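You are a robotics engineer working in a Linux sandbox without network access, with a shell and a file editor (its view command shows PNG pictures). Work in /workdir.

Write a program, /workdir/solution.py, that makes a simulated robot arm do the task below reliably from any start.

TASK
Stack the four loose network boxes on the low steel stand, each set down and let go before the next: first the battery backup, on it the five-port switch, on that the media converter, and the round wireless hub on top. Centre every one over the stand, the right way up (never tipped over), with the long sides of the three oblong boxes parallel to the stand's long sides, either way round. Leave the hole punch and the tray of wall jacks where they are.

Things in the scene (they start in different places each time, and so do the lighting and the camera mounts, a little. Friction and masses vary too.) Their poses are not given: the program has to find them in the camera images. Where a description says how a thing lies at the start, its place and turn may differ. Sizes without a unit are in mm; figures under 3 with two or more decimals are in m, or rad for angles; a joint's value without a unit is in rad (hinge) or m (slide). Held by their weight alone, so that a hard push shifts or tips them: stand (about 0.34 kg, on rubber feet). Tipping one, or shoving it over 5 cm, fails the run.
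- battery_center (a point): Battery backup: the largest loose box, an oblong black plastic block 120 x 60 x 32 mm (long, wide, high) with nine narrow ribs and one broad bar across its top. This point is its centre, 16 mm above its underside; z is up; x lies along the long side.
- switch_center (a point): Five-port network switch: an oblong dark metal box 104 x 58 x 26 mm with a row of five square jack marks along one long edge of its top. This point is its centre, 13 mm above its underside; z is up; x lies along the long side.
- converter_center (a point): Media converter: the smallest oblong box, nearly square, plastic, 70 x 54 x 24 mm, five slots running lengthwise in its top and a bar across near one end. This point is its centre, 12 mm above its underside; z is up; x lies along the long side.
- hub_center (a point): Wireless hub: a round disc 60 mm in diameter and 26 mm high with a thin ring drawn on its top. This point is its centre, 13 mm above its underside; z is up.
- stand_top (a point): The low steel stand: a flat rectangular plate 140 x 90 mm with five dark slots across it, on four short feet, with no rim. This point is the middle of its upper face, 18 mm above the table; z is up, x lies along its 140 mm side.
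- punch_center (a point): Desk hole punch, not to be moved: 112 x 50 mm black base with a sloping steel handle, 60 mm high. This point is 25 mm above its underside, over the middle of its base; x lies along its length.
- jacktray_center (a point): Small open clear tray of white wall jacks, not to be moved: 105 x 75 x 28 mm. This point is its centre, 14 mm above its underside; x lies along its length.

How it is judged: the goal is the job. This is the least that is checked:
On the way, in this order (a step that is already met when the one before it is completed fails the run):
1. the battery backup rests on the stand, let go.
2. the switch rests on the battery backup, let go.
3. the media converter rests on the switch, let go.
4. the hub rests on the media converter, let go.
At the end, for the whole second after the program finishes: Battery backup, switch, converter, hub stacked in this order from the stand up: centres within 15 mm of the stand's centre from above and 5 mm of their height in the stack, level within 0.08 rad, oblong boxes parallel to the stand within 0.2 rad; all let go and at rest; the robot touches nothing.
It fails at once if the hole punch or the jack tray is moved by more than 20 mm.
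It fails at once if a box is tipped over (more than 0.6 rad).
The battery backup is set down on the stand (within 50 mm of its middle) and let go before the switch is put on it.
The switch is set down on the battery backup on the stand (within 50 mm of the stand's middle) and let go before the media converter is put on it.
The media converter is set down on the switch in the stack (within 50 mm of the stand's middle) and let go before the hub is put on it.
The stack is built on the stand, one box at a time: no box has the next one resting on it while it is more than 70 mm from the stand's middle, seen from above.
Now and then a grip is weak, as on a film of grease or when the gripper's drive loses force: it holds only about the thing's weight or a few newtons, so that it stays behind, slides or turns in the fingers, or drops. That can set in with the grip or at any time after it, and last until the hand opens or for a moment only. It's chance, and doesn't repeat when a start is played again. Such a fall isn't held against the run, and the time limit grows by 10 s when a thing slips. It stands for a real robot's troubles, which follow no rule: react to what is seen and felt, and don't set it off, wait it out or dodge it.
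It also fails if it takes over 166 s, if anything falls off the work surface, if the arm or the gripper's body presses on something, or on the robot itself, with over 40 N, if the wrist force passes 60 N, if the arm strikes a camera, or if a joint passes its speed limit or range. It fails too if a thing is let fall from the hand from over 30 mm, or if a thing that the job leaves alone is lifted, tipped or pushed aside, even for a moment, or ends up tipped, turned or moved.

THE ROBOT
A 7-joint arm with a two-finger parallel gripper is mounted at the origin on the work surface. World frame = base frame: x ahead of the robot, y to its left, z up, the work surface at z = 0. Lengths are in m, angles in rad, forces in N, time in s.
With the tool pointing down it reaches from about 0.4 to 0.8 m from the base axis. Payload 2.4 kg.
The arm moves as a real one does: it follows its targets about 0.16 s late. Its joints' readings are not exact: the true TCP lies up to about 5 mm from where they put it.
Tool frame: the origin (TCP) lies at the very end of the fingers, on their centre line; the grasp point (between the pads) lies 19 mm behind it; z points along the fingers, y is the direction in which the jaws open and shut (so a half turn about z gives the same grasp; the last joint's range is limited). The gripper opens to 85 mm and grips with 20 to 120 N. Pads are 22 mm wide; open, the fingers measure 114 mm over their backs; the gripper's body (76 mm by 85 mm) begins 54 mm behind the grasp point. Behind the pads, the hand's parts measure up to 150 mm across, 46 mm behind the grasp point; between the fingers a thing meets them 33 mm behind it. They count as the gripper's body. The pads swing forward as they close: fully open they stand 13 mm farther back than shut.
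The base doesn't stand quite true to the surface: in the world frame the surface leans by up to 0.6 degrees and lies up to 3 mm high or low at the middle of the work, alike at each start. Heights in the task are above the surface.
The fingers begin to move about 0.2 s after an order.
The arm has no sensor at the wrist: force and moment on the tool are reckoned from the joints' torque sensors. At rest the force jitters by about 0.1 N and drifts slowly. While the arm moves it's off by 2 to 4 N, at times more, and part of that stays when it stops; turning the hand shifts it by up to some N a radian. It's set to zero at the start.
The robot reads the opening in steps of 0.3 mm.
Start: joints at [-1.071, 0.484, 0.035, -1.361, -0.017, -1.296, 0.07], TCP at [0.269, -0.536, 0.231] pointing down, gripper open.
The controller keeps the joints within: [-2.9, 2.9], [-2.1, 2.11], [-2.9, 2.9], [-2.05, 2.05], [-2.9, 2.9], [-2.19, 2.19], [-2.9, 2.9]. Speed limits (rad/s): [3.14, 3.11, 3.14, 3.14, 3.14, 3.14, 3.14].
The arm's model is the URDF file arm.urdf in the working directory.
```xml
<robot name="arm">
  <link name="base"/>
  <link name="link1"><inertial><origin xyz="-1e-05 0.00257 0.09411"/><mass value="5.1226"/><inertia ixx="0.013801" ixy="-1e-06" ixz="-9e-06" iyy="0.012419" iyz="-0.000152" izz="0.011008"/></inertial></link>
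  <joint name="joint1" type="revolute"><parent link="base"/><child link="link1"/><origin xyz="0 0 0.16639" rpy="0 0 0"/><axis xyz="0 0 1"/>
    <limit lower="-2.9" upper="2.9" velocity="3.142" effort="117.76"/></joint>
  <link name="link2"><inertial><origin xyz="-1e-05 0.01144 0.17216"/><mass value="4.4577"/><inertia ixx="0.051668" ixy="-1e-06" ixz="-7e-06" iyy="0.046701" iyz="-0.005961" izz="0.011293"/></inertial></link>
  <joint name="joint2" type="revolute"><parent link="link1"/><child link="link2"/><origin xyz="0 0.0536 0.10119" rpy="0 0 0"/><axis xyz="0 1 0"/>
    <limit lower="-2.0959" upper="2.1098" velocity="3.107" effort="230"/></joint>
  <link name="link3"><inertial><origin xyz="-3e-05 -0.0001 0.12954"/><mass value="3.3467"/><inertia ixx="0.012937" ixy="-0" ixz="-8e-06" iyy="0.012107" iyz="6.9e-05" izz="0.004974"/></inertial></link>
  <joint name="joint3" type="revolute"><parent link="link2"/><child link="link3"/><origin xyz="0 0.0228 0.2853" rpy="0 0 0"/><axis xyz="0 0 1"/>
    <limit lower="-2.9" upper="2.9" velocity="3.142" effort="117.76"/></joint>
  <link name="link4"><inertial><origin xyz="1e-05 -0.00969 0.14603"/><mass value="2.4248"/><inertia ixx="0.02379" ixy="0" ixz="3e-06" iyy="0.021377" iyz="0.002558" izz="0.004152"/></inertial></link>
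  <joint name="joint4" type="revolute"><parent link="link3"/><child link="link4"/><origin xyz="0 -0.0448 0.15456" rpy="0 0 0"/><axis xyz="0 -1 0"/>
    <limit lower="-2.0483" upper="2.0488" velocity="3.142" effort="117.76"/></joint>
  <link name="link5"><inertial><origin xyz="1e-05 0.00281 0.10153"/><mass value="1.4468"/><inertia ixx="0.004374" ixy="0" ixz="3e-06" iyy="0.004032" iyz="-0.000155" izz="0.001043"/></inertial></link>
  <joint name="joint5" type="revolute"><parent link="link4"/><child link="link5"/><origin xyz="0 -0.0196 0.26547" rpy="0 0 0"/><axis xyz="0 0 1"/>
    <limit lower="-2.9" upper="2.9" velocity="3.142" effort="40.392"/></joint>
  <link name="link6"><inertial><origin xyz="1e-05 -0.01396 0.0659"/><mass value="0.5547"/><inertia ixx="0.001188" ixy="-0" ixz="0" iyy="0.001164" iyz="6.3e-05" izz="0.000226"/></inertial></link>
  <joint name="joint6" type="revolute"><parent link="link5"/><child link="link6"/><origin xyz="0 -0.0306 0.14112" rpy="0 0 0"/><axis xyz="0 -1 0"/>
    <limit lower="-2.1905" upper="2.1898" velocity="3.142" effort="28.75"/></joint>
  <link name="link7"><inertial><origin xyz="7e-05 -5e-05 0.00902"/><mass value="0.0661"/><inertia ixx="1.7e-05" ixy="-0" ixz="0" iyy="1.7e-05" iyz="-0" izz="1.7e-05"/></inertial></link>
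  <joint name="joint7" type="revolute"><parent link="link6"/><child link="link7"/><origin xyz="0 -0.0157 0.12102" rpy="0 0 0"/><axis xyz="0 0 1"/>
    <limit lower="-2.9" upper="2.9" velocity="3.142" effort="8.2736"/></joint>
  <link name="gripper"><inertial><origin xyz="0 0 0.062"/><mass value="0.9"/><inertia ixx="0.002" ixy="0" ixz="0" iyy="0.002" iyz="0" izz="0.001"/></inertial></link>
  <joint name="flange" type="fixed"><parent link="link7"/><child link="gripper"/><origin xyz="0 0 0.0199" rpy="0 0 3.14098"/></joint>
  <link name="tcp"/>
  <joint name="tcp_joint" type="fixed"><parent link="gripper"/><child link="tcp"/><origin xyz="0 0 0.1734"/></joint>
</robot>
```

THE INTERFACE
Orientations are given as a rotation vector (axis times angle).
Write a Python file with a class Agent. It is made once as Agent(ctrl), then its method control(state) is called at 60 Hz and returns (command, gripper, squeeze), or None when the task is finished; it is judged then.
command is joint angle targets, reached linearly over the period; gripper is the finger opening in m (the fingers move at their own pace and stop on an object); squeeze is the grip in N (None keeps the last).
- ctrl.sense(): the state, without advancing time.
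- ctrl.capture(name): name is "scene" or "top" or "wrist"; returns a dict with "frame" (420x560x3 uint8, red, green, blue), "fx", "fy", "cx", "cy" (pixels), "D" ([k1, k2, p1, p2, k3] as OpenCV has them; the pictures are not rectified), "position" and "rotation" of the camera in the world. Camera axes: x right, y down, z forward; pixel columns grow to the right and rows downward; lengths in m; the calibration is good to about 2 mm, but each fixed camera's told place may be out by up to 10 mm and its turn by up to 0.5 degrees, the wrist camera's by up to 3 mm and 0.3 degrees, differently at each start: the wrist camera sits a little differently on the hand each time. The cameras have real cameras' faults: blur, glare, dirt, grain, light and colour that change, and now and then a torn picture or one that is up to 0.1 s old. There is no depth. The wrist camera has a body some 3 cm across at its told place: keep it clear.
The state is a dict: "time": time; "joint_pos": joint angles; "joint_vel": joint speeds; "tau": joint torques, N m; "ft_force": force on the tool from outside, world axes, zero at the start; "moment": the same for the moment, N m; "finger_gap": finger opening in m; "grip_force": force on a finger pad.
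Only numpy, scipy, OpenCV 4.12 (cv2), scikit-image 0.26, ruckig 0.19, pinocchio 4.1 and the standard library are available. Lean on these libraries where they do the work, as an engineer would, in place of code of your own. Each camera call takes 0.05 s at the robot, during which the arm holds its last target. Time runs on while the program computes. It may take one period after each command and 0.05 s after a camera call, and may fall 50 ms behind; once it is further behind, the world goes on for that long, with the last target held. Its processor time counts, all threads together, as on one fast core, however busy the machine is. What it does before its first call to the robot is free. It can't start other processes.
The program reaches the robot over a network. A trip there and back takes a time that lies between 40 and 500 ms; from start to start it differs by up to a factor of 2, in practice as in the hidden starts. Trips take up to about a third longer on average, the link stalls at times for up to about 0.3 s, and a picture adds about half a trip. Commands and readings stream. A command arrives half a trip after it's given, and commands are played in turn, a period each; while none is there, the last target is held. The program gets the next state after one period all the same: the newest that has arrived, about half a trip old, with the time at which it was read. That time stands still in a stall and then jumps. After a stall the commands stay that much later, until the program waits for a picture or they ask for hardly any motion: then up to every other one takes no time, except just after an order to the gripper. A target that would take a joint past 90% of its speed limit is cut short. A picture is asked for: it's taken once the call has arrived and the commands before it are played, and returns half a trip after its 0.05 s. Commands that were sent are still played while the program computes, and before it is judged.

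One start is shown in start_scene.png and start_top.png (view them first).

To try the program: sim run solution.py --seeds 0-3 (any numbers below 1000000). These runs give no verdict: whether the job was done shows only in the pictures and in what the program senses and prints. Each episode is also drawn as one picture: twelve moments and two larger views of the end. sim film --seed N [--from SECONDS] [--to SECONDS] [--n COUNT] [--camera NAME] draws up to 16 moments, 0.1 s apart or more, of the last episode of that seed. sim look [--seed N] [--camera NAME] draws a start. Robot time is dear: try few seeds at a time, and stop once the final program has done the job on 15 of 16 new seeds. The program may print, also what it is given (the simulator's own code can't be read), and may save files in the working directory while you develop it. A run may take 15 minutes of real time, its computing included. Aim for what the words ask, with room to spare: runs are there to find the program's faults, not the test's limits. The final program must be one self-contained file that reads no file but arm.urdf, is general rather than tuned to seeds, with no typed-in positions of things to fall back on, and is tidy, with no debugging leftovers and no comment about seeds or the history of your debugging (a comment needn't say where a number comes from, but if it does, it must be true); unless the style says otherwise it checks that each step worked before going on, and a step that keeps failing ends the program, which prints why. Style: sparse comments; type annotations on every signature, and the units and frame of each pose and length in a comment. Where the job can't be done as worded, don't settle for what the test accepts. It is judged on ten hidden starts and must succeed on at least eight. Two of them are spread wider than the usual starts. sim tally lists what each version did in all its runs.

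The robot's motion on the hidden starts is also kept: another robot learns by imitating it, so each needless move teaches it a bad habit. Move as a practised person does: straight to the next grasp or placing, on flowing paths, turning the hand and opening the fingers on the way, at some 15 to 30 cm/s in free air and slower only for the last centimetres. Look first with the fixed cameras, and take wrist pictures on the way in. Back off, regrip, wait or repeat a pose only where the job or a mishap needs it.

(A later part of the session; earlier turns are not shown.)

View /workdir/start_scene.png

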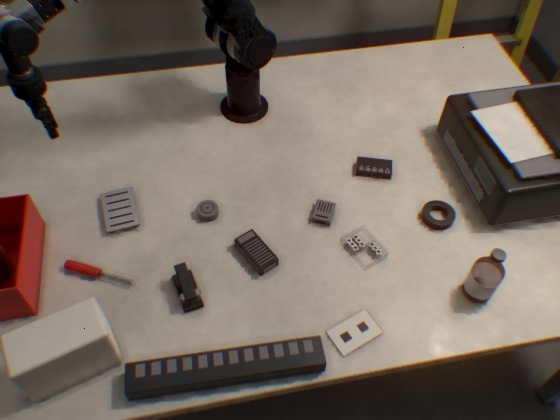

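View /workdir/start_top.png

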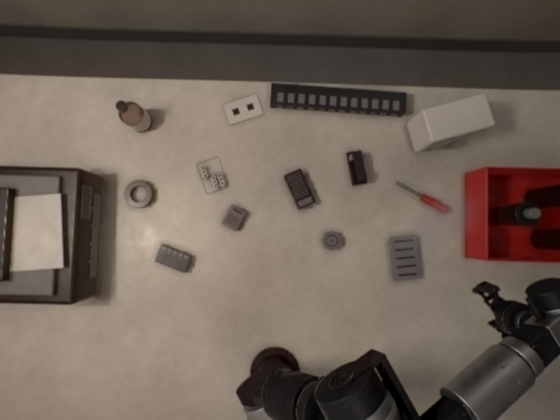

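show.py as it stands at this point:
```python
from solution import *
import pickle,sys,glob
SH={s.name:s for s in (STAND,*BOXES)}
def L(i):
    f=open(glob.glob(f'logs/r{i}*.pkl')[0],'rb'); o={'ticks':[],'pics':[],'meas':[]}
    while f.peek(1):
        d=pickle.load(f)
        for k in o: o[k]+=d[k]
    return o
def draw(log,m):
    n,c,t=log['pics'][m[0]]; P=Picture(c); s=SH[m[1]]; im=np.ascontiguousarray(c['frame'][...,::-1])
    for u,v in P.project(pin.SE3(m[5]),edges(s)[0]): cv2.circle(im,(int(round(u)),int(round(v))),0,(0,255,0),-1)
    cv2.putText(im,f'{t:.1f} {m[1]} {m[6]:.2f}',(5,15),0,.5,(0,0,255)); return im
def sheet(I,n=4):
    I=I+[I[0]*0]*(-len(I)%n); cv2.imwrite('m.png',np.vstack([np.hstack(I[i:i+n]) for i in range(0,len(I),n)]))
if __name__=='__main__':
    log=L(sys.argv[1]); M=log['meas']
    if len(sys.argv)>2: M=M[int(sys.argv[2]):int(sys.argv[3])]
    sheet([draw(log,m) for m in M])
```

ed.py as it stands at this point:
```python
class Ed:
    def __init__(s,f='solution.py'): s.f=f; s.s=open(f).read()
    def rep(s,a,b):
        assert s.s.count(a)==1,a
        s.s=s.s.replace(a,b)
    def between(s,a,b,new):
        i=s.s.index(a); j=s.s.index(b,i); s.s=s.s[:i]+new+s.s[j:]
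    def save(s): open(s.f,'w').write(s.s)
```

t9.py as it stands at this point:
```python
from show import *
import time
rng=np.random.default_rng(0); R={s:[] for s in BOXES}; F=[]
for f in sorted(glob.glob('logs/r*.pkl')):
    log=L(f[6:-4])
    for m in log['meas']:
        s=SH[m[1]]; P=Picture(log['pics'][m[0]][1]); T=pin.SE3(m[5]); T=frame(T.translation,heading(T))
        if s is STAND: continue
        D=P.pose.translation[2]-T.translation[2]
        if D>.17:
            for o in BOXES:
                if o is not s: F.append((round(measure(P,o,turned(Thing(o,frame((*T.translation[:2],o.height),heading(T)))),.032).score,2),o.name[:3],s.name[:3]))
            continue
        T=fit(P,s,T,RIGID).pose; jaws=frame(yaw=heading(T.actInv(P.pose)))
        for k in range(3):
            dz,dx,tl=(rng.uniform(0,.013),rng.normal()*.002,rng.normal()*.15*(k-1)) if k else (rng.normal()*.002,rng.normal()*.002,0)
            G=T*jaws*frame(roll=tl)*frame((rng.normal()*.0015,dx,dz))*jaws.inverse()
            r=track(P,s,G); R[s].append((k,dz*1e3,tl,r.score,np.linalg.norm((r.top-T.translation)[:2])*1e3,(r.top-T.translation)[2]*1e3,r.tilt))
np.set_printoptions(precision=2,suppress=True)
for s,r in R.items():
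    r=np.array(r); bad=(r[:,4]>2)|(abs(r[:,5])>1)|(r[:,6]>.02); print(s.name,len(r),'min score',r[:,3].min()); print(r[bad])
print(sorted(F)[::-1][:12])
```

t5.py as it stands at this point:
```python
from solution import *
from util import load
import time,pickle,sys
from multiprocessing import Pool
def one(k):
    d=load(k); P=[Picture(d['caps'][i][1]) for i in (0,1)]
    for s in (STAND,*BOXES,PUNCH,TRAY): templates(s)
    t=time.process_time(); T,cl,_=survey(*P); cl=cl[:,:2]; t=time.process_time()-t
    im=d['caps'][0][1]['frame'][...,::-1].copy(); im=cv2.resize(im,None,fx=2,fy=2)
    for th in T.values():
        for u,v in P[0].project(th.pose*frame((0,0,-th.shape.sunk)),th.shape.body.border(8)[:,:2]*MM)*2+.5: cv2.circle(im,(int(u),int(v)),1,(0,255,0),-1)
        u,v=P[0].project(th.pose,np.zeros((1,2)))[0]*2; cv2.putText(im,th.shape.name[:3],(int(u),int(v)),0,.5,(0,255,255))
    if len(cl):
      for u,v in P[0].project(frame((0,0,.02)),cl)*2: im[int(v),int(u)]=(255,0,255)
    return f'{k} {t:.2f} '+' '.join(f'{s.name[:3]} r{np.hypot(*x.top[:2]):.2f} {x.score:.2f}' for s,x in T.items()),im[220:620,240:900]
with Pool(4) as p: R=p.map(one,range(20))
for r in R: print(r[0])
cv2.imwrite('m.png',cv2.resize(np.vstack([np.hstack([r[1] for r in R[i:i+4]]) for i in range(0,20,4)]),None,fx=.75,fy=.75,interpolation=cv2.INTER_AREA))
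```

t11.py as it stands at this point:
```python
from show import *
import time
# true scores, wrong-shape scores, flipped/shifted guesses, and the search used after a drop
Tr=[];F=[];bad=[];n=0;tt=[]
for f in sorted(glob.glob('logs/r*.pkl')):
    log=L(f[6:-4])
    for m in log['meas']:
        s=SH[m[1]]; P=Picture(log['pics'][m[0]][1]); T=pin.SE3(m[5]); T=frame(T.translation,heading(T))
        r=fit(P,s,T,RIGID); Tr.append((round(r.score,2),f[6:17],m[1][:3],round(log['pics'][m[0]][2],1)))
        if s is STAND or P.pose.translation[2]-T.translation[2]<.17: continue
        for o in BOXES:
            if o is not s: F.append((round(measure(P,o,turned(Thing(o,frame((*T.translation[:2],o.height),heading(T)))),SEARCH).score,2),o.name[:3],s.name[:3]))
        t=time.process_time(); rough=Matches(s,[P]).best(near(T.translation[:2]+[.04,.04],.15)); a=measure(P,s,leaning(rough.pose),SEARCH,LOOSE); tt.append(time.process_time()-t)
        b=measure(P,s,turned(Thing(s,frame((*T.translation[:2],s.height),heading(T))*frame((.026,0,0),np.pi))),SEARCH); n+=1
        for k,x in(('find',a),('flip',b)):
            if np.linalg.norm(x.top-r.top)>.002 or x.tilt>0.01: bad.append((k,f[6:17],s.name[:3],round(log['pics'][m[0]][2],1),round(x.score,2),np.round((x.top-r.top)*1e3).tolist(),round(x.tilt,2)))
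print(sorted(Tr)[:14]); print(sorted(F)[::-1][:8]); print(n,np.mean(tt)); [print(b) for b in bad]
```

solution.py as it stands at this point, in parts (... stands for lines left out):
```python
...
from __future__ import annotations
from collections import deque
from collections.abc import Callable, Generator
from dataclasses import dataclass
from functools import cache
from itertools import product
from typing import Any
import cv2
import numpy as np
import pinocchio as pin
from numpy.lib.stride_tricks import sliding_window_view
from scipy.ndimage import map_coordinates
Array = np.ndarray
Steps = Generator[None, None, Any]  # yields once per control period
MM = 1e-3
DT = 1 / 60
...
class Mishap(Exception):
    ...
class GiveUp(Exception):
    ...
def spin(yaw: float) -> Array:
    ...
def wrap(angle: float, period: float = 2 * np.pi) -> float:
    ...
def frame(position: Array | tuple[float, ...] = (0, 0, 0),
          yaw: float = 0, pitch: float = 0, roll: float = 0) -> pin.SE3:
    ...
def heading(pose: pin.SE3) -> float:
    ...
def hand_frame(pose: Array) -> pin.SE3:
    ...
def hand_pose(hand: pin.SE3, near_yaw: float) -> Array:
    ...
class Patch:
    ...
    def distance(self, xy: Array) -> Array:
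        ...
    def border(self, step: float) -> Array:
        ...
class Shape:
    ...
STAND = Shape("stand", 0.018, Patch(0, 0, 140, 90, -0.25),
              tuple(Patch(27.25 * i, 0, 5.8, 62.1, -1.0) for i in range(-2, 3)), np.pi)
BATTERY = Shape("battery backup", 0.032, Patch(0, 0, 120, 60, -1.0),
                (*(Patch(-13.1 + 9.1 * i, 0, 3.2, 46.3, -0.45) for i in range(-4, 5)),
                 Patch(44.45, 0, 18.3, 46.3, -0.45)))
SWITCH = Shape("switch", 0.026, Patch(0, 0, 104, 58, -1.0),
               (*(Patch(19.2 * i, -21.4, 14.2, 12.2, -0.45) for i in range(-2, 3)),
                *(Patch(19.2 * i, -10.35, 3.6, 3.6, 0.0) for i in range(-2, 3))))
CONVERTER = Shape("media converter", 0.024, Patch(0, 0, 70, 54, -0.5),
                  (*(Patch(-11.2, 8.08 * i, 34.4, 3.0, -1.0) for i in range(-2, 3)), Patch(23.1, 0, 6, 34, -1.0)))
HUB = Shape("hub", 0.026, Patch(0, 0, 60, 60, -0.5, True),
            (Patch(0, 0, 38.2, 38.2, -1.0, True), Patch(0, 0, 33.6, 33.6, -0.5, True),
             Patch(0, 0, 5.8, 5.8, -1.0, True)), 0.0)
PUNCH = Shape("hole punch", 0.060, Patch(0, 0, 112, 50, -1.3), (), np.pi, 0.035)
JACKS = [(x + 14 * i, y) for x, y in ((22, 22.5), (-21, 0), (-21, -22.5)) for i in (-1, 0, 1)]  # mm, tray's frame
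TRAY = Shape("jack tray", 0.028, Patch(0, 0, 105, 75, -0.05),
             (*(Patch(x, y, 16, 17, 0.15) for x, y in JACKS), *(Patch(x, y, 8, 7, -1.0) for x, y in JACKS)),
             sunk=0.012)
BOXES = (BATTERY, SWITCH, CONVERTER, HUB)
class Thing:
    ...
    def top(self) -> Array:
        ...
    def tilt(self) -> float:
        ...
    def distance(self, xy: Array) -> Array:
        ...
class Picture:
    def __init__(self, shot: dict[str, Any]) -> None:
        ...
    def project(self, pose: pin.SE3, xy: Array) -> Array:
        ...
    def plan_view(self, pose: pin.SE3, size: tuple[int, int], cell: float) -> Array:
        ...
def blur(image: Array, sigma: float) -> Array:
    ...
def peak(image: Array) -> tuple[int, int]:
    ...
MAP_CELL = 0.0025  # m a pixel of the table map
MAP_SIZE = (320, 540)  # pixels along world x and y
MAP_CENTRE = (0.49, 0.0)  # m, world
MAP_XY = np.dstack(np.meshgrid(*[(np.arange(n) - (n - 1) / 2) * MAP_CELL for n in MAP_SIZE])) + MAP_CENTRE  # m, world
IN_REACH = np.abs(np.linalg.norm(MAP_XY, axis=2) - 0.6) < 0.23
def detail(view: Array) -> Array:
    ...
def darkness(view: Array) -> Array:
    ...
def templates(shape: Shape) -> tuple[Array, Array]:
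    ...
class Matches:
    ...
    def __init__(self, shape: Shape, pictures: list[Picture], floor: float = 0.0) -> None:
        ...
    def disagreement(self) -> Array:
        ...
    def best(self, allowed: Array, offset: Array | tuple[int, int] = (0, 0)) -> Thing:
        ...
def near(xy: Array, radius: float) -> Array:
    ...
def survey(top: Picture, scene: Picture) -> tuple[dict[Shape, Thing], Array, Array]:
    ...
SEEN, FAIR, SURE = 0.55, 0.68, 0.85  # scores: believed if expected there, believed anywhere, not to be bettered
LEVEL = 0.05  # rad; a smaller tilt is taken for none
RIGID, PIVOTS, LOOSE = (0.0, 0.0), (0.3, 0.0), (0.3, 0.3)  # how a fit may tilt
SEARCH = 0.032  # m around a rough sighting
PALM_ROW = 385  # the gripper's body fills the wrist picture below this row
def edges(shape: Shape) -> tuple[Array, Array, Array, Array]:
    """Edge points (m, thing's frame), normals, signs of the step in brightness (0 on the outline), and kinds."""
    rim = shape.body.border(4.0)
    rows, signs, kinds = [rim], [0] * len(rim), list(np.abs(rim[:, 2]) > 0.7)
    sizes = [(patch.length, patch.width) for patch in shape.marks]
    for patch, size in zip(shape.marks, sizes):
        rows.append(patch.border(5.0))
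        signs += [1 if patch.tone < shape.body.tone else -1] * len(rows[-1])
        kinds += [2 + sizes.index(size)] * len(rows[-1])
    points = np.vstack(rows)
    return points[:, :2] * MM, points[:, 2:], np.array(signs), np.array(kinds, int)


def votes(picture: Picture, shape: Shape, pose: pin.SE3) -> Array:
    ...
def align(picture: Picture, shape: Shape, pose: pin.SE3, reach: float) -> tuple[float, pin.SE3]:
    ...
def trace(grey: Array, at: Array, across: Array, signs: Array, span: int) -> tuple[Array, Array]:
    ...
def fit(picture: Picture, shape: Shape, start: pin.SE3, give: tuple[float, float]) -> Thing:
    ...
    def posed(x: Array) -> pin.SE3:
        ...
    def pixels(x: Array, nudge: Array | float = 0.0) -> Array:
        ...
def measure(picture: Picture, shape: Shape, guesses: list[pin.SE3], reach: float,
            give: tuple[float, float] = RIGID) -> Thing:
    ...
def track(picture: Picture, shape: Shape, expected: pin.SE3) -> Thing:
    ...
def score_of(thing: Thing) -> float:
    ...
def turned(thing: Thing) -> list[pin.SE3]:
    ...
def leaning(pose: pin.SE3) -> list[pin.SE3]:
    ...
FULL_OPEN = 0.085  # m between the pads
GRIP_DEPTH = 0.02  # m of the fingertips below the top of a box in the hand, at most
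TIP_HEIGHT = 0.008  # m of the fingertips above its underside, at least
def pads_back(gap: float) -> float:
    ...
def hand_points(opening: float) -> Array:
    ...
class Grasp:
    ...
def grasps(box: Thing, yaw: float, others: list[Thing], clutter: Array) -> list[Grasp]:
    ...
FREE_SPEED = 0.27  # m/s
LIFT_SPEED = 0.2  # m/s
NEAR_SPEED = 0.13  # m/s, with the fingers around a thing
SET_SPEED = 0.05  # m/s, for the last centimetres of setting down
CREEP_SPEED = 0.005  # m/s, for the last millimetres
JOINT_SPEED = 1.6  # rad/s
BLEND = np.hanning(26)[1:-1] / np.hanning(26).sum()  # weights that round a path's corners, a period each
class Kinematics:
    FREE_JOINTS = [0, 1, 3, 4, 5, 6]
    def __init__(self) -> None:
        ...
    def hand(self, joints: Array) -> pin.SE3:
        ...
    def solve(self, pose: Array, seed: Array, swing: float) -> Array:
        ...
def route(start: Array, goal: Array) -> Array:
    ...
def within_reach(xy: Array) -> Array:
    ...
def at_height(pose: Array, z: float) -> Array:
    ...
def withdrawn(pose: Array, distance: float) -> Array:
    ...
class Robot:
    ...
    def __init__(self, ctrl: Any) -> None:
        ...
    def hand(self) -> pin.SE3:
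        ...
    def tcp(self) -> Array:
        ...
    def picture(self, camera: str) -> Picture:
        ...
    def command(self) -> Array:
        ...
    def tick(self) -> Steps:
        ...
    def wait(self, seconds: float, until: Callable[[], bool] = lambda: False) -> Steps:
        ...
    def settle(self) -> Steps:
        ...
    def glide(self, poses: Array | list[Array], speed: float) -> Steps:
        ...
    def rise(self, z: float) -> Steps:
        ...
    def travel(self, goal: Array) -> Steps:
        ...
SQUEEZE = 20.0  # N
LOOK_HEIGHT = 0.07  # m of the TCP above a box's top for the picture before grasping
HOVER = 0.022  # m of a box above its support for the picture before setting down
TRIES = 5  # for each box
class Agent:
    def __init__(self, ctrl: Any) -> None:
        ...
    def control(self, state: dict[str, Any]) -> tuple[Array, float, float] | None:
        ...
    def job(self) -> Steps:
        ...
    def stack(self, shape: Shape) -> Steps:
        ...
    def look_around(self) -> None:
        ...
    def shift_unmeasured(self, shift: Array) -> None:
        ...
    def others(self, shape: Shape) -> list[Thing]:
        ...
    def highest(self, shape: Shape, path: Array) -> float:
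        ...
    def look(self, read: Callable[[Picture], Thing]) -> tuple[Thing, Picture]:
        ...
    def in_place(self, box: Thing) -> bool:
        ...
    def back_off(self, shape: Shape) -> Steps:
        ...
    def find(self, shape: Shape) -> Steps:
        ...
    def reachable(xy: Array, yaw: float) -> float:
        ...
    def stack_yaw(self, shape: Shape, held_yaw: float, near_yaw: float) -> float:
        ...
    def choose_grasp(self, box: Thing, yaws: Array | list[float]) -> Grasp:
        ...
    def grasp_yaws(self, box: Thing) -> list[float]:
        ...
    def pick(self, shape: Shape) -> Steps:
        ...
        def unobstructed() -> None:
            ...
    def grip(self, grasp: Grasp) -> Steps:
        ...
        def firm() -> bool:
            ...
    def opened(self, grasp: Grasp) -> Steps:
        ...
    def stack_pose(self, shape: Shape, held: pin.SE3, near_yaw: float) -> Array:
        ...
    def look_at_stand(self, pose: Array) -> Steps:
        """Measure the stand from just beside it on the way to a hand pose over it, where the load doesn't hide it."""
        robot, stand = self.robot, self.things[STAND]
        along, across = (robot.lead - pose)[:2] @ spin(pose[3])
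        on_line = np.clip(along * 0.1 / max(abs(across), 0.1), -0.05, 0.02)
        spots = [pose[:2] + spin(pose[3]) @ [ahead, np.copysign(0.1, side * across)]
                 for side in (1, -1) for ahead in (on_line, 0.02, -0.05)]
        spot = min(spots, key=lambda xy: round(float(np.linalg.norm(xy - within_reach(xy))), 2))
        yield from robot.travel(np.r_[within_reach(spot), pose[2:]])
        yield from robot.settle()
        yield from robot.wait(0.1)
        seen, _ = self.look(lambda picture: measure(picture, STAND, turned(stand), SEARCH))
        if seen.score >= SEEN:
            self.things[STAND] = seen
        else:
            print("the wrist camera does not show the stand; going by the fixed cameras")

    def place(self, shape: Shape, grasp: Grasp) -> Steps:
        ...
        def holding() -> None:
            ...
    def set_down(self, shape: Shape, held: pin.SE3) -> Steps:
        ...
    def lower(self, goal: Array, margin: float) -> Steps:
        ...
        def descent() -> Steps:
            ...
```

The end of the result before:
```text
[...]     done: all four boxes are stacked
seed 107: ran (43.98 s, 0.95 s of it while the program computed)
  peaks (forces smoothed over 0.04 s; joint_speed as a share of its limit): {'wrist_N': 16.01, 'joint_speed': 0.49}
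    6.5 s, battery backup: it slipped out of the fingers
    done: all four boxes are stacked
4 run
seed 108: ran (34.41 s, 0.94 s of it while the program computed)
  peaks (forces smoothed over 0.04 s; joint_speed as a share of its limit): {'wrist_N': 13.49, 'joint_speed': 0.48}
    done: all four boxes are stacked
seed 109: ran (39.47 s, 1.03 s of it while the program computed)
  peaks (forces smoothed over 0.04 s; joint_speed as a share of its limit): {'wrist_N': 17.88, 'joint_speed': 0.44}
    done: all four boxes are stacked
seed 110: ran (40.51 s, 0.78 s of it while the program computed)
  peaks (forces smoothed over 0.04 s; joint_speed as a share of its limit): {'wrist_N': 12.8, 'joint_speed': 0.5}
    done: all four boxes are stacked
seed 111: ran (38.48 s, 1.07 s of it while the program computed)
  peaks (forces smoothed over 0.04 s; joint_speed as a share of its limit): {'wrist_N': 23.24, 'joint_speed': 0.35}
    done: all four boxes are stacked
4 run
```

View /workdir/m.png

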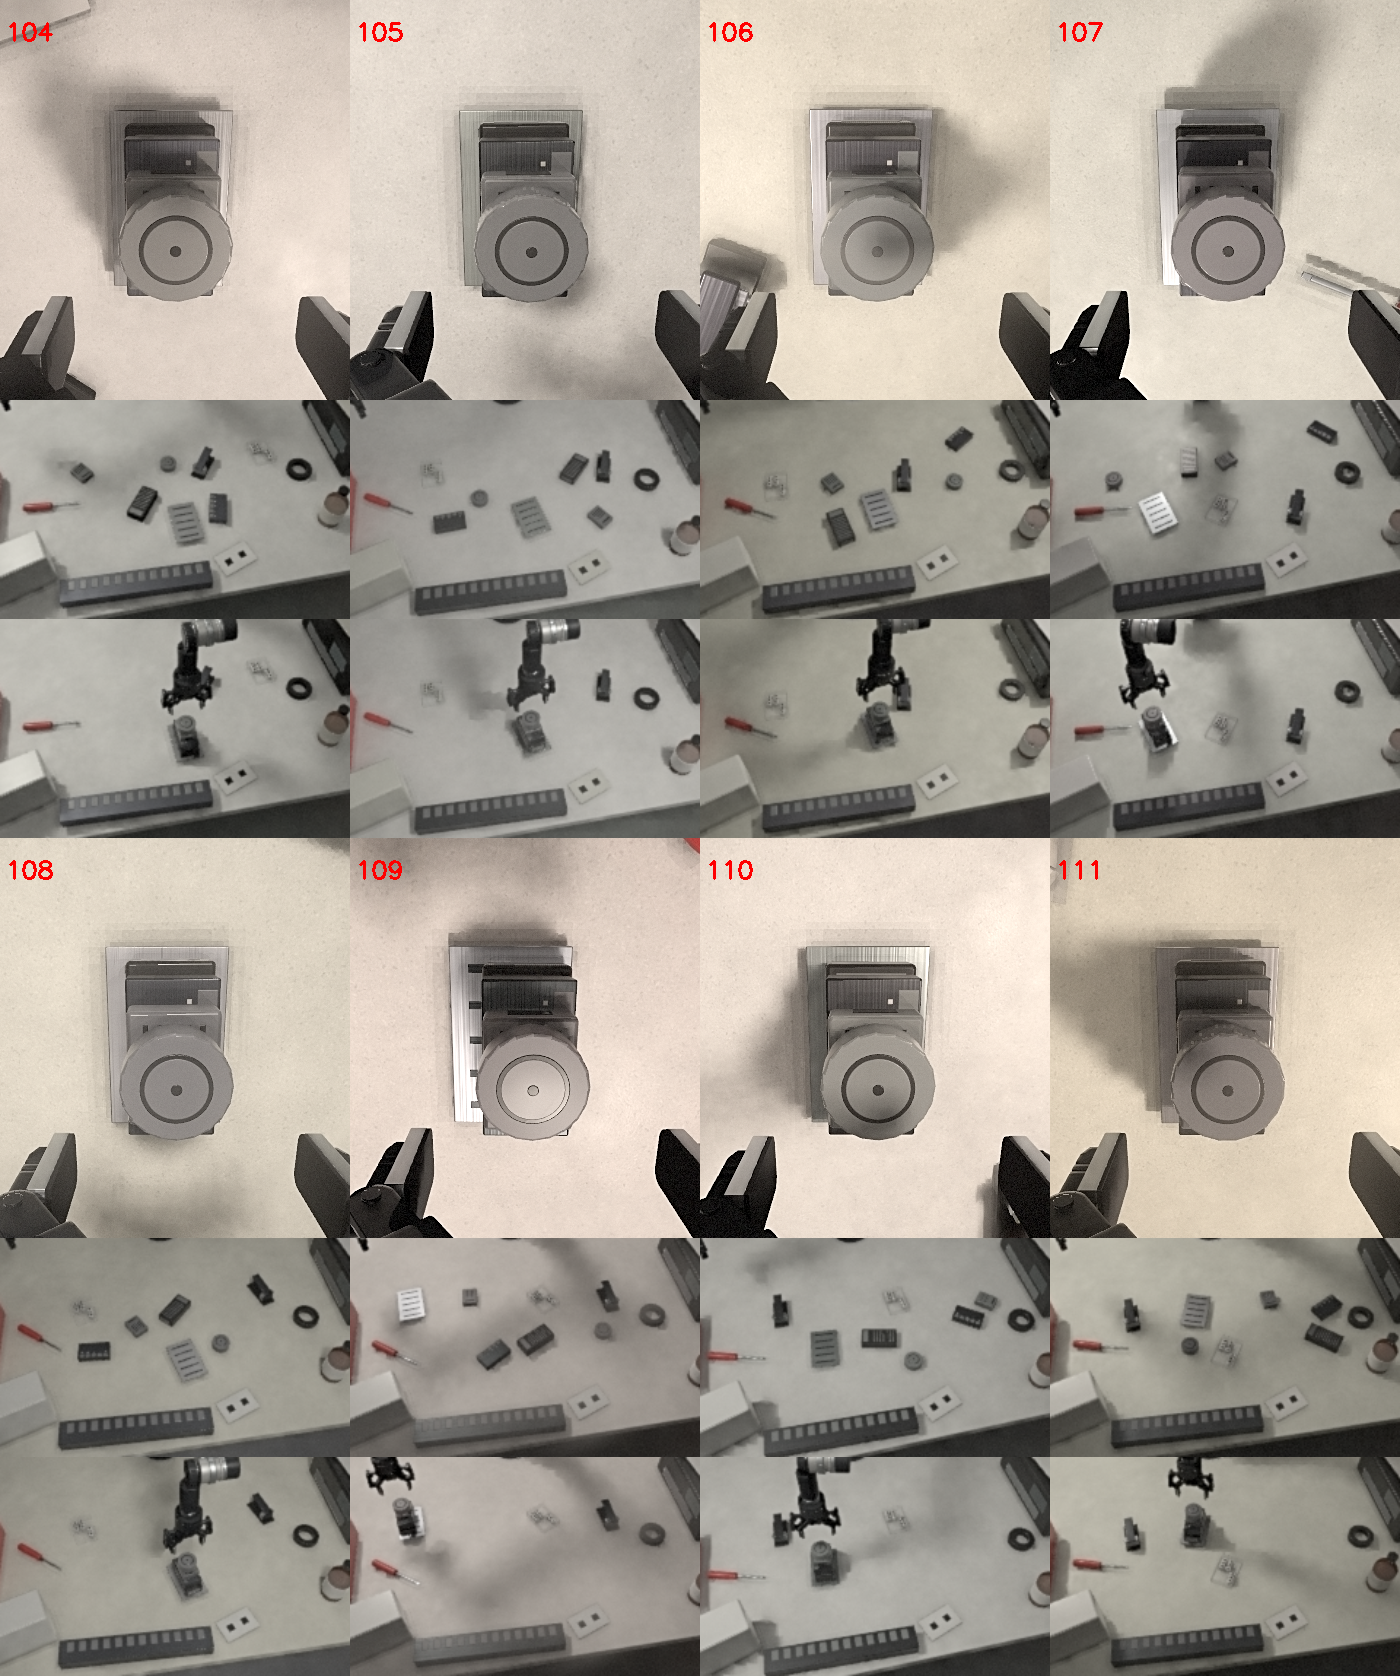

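```bash
cd /workdir; python mkdev.py; sed -i 's/^        LOG\[.ticks.\].append/        if s.support is not STAND: r=None\n&/' dev.py; sim run dev.py --seeds 109; python - <<'E'
from show import *
import os
f=max(glob.glob('logs/r*.pkl'),key=os.path.getmtime); log=L(f[6:-4]); I=[draw(log,m) for m in log['meas'][:4]]
for g in sorted(glob.glob('logs/r*.pkl')):
    l=L(g[6:-4]); I+=[draw(l,m) for m in l['meas'] if m[1]=='stand'][-1:]
sheet(I[:16])
E
```

View /workdir/m.png

```text
seed 109: ran (12.77 s, 0.65 s of it while the program computed)
  peaks (forces smoothed over 0.04 s; joint_speed as a share of its limit): {'wrist_N': 15.08, 'joint_speed': 0.44}
  printed:
    log 21168_17604 t0 0.2417
      t4.1 batter sc0.98 top[ 5.97e+02 -5.00e-01  2.98e+01] d[-2.1 -8.7 -2.2] yaw-1.093 tilt0.000 cpu0.09
      t8.1 stand sc0.60 top[ 370.9 -434.6   18.2] d[ 0.5 -4.7  0.2] yaw0.087 tilt0.000 cpu0.14
      t9.2 batter sc0.87 top[ 370.  -436.6   76.1] d[ 0.3 -3.8  2. ] yaw0.086 tilt0.000 cpu0.08
      t9.2 batter sc0.87 top[ 370.  -436.6   76.1] d[ 0.3 -3.8  2. ] yaw0.086 tilt0.000 cpu0.34
      set 1.68s z-goal 1.3 lead 1.3 dF 4.9 gap 59.6 gf 24 True
      t11.4 batter sc0.85 top[ 371.4 -435.1   51.5] d[ 0.  -0.   0.2] yaw0.084 tilt0.000 cpu0.06
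seed 109 drawn, picture: /workdir/pics/film_47_109.png
1 run
```

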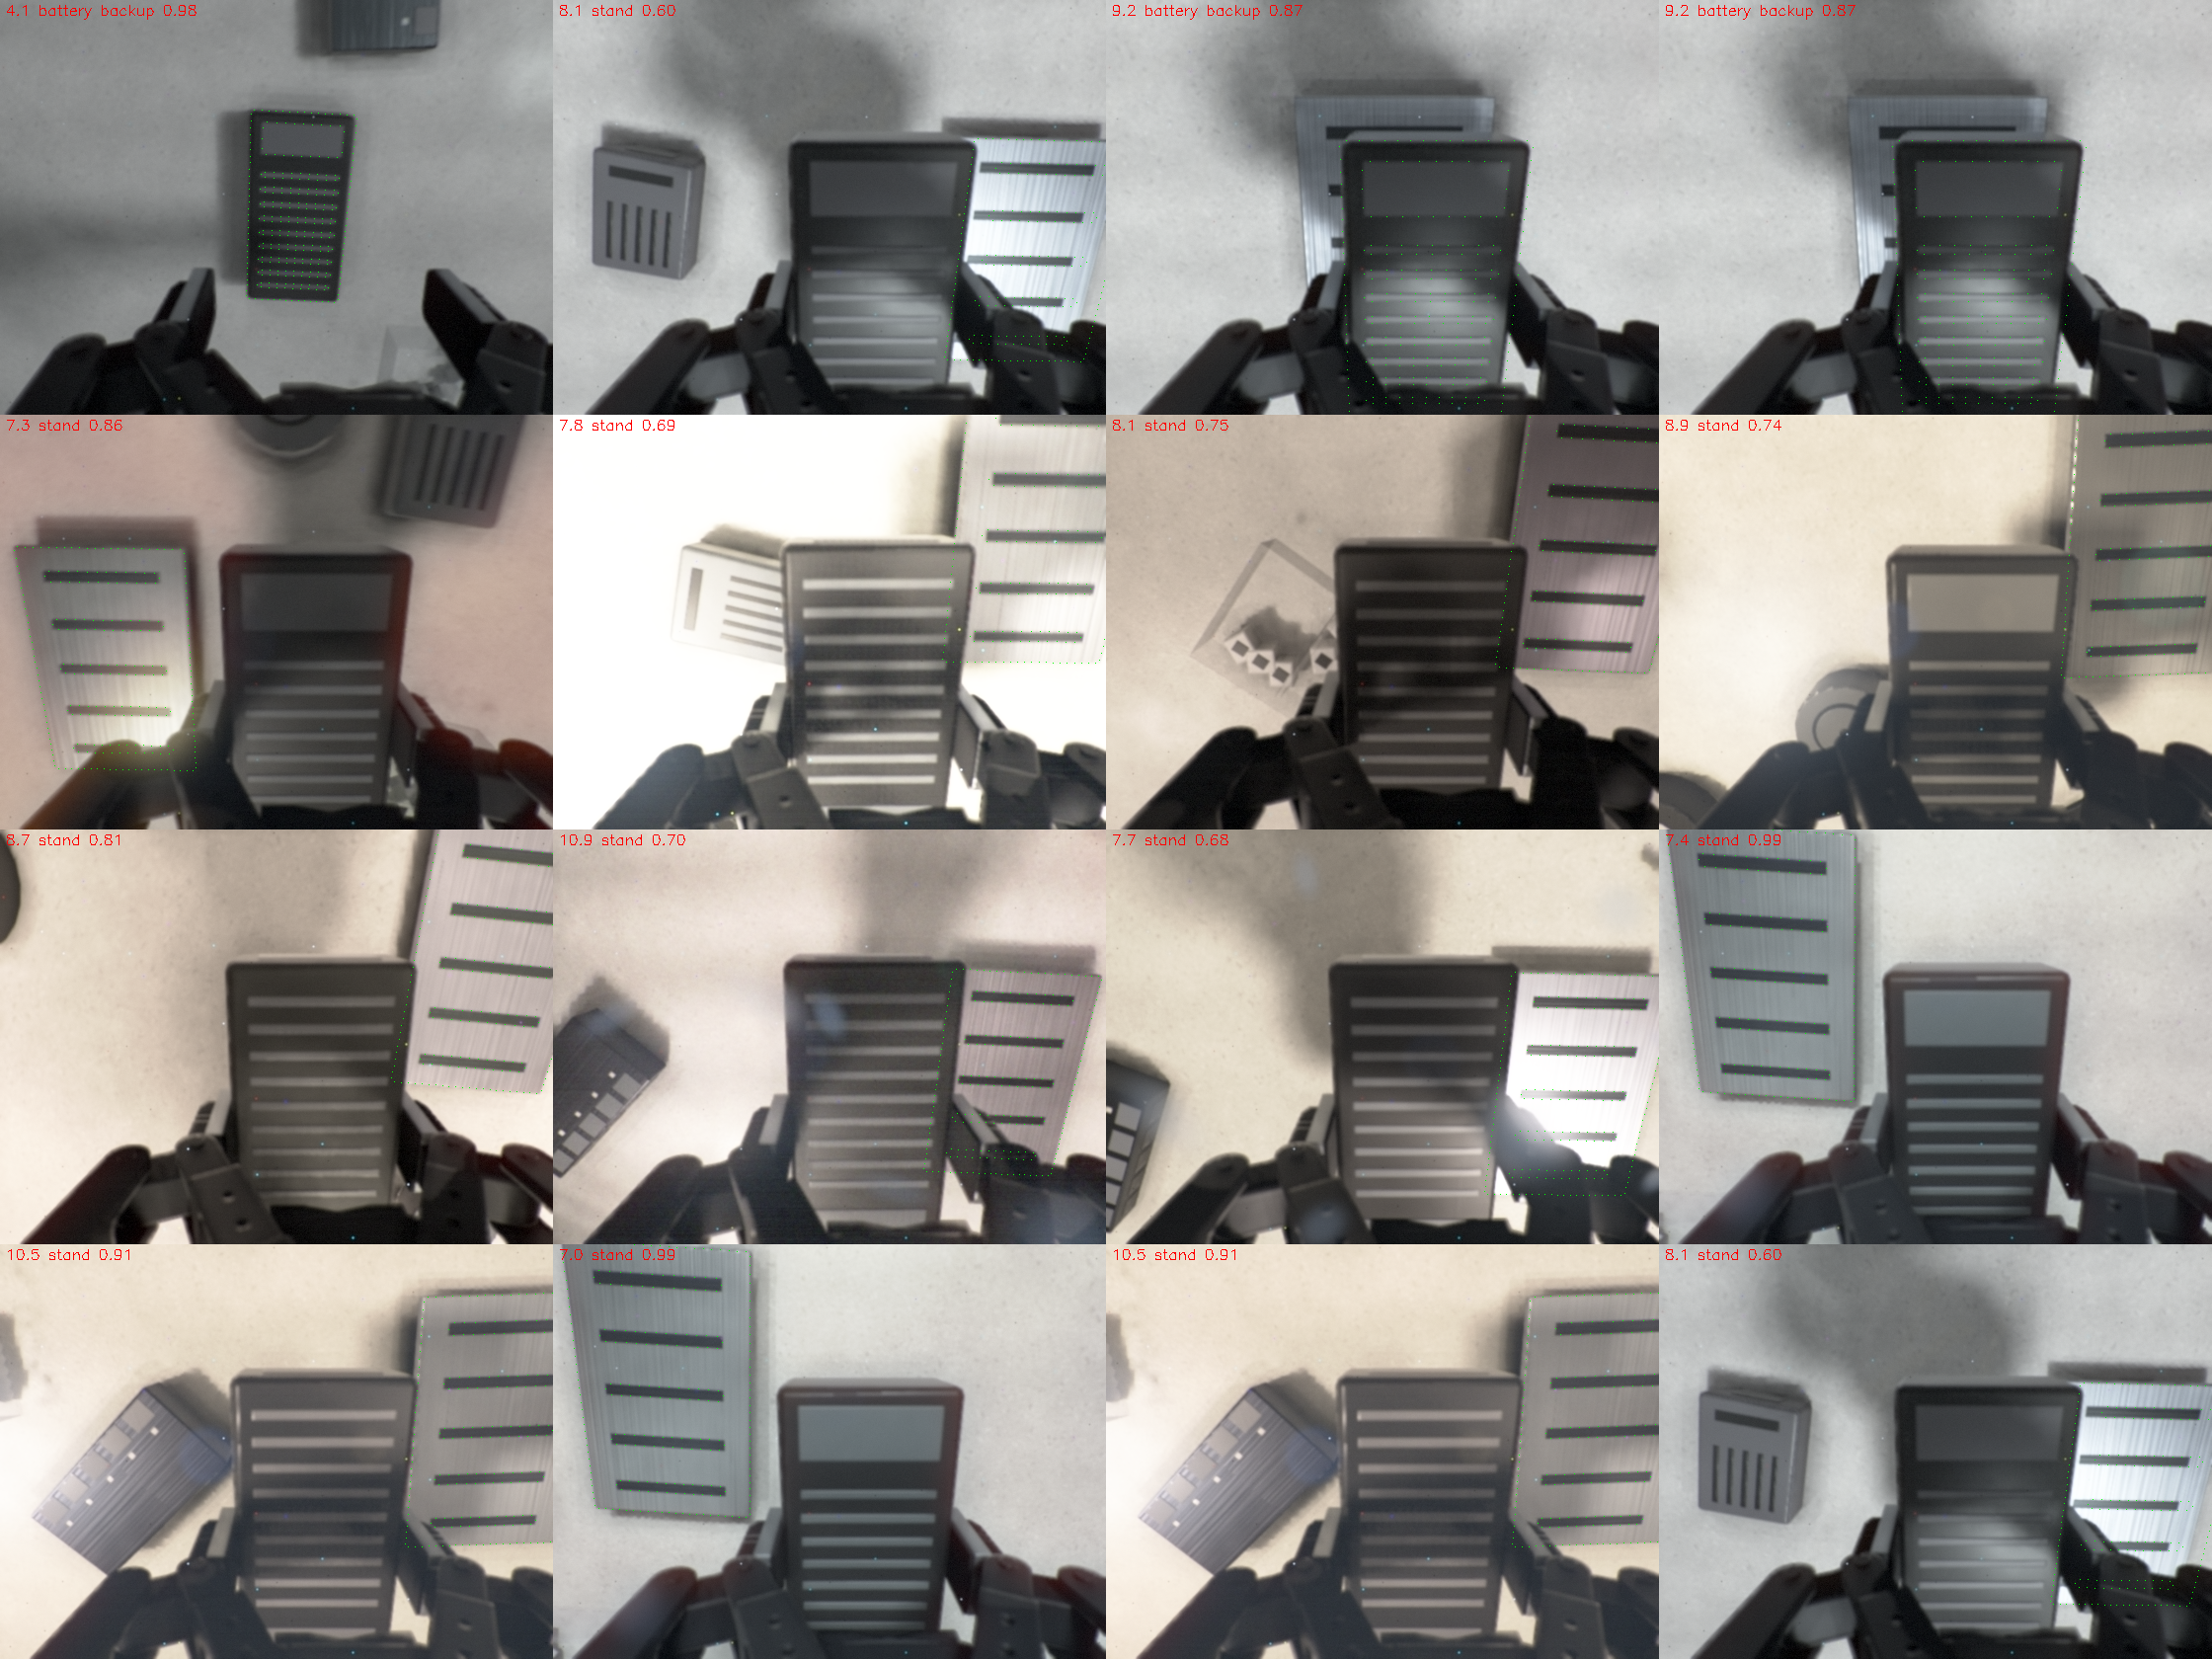

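```bash
cd /workdir; cp solution.py v1.py; python - <<'E'
from ed import Ed
e=Ed()
e.between("    rim = shape.body.border(4.0)","    points = np.vstack(rows)",'''    rows, signs, kinds = [], [], []
    patches = (shape.body, *shape.marks)
    sizes = [(patch.length, patch.width) for patch in patches]
    for patch, size in zip(patches, sizes):
        border = patch.border(4.0 if patch is shape.body else 5.0)
        rows.append(border)
        signs += [np.sign(shape.body.tone - patch.tone) or -(patch is not shape.body)] * len(border)
        kinds += list(2 * sizes.index(size) + (np.abs(border[:, 2]) > 0.7))
''')
e.rep("        signs += [np.sign(shape.body.tone - patch.tone) or -(patch is not shape.body)] * len(border)\n","        signs += [0 if patch is shape.body else 1 if patch.tone < shape.body.tone else -1] * len(border)\n")
e.rep("-0.05, 0.02)\n","-0.04, 0.0)\n"); e.rep("(on_line, 0.02, -0.05)","(on_line, 0.02, -0.04)")
e.save()
E
cat > t13.py <<'E'
from show import *
rng=np.random.default_rng(1)
for g in sorted(glob.glob('logs/r*.pkl')):
    l=L(g[6:-4]); m=[m for m in l['meas'] if m[1]=='stand'][-1]; P=Picture(l['pics'][m[0]][1]); T=pin.SE3(m[5]); R=[]
    for k in range(12):
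        r=measure(P,STAND,turned(Thing(STAND,frame((*(T.translation[:2]+rng.normal(size=2)*.008),.018),heading(T)+rng.normal()*.04))),SEARCH); R.append([*(r.top-T.translation)*1e3,r.score])
    print(g[6:],np.round(np.min(R,0),2),np.round(np.max(R,0),2))
E
export OMP_NUM_THREADS=1 OPENBLAS_NUM_THREADS=1; mv logs/r20185* logs/r20276* logs/r20496* bad/; python t9.py > t9.out & python t11.py > t11.out & python t5.py >/dev/null & python t13.py; wait; cat t9.out t11.out
```

View /workdir/m.png

```text
19018_8848.pkl [-0.03  0.16 -0.23  0.85] [-0.02  0.19 -0.22  0.86]
19020_8847.pkl [-0.07 -1.63  0.43  0.76] [-0.05 -1.53  0.48  0.84]
19285_12123.pkl [-0.04 -0.2   0.38  0.97] [-0.03 -0.18  0.39  0.98]
19288_12119.pkl [0.04 0.02 0.31 0.88] [0.07 0.09 0.34 0.9 ]
19288_12124.pkl [0.01 0.2  0.32 0.88] [0.01 0.23 0.35 0.93]
19804_18500.pkl [0.01 0.02 0.03 0.68] [0.01 0.03 0.04 0.69]
19814_18506.pkl [-0.    0.    0.    0.63] [0.01 0.02 0.02 0.64]
19817_18503.pkl [-0.   -0.   -0.    0.99] [-0.    0.   -0.    0.99]
21168_17604.pkl [-0.74  8.34 -0.1   0.68] [-0.74  8.34 -0.09  0.69]
battery backup 57 min score 0.8583285825864051
[]
switch 48 min score 0.6514340855451297
[]
media converter 48 min score 0.7269086058571919
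[[ 1.   10.12  0.    0.73  0.76  2.06  0.15]
 [ 0.    1.09  0.    0.87  1.26  0.57  0.07]
 [ 1.    4.98 -0.    0.87  1.27  0.58  0.07]
 [ 2.   10.96  0.    0.87  1.26  0.58  0.07]]
hub 48 min score 0.8060333253378947
[]
[(0.66, 'med', 'bat'), (0.65, 'med', 'bat'), (0.64, 'med', 'bat'), (0.61, 'med', 'bat'), (0.61, 'med', 'bat'), (0.61, 'med', 'bat'), (0.59, 'swi', 'bat'), (0.59, 'med', 'bat'), (0.58, 'med', 'bat'), (0.56, 'med', 'bat'), (0.51, 'swi', 'bat'), (0.49, 'bat', 'swi')]
[(0.49, '21168_17604', 'sta', 8.1), (0.63, '19814_18506', 'sta', 7.7), (0.64, '19018_8848.', 'swi', 16.5), (0.68, '19804_18500', 'sta', 10.9), (0.68, '19814_18506', 'swi', 16.4), (0.69, '19018_8848.', 'swi', 17.9), (0.72, '19804_18500', 'med', 27.4), (0.75, '19288_12124', 'med', 25.7), (0.76, '19020_8847.', 'sta', 7.8), (0.76, '19814_18506', 'swi', 18.1), (0.78, '19288_12124', 'med', 27.7), (0.79, '19285_12123', 'swi', 16.3), (0.81, '19288_12119', 'hub', 31.9), (0.82, '19020_8847.', 'hub', 31.5)]
[(0.66, 'med', 'bat'), (0.65, 'med', 'bat'), (0.64, 'med', 'bat'), (0.61, 'med', 'bat'), (0.61, 'med', 'bat'), (0.61, 'med', 'bat'), (0.59, 'swi', 'bat'), (0.59, 'med', 'bat')]
35 0.3324296493999999
('find', '19804_18500', 'swi', 15.9, 0.92, [0.0, -0.0, -1.0], 0.05)
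('find', '19817_18503', 'swi', 13.2, 0.92, [0.0, -1.0, -1.0], 0.07)
```

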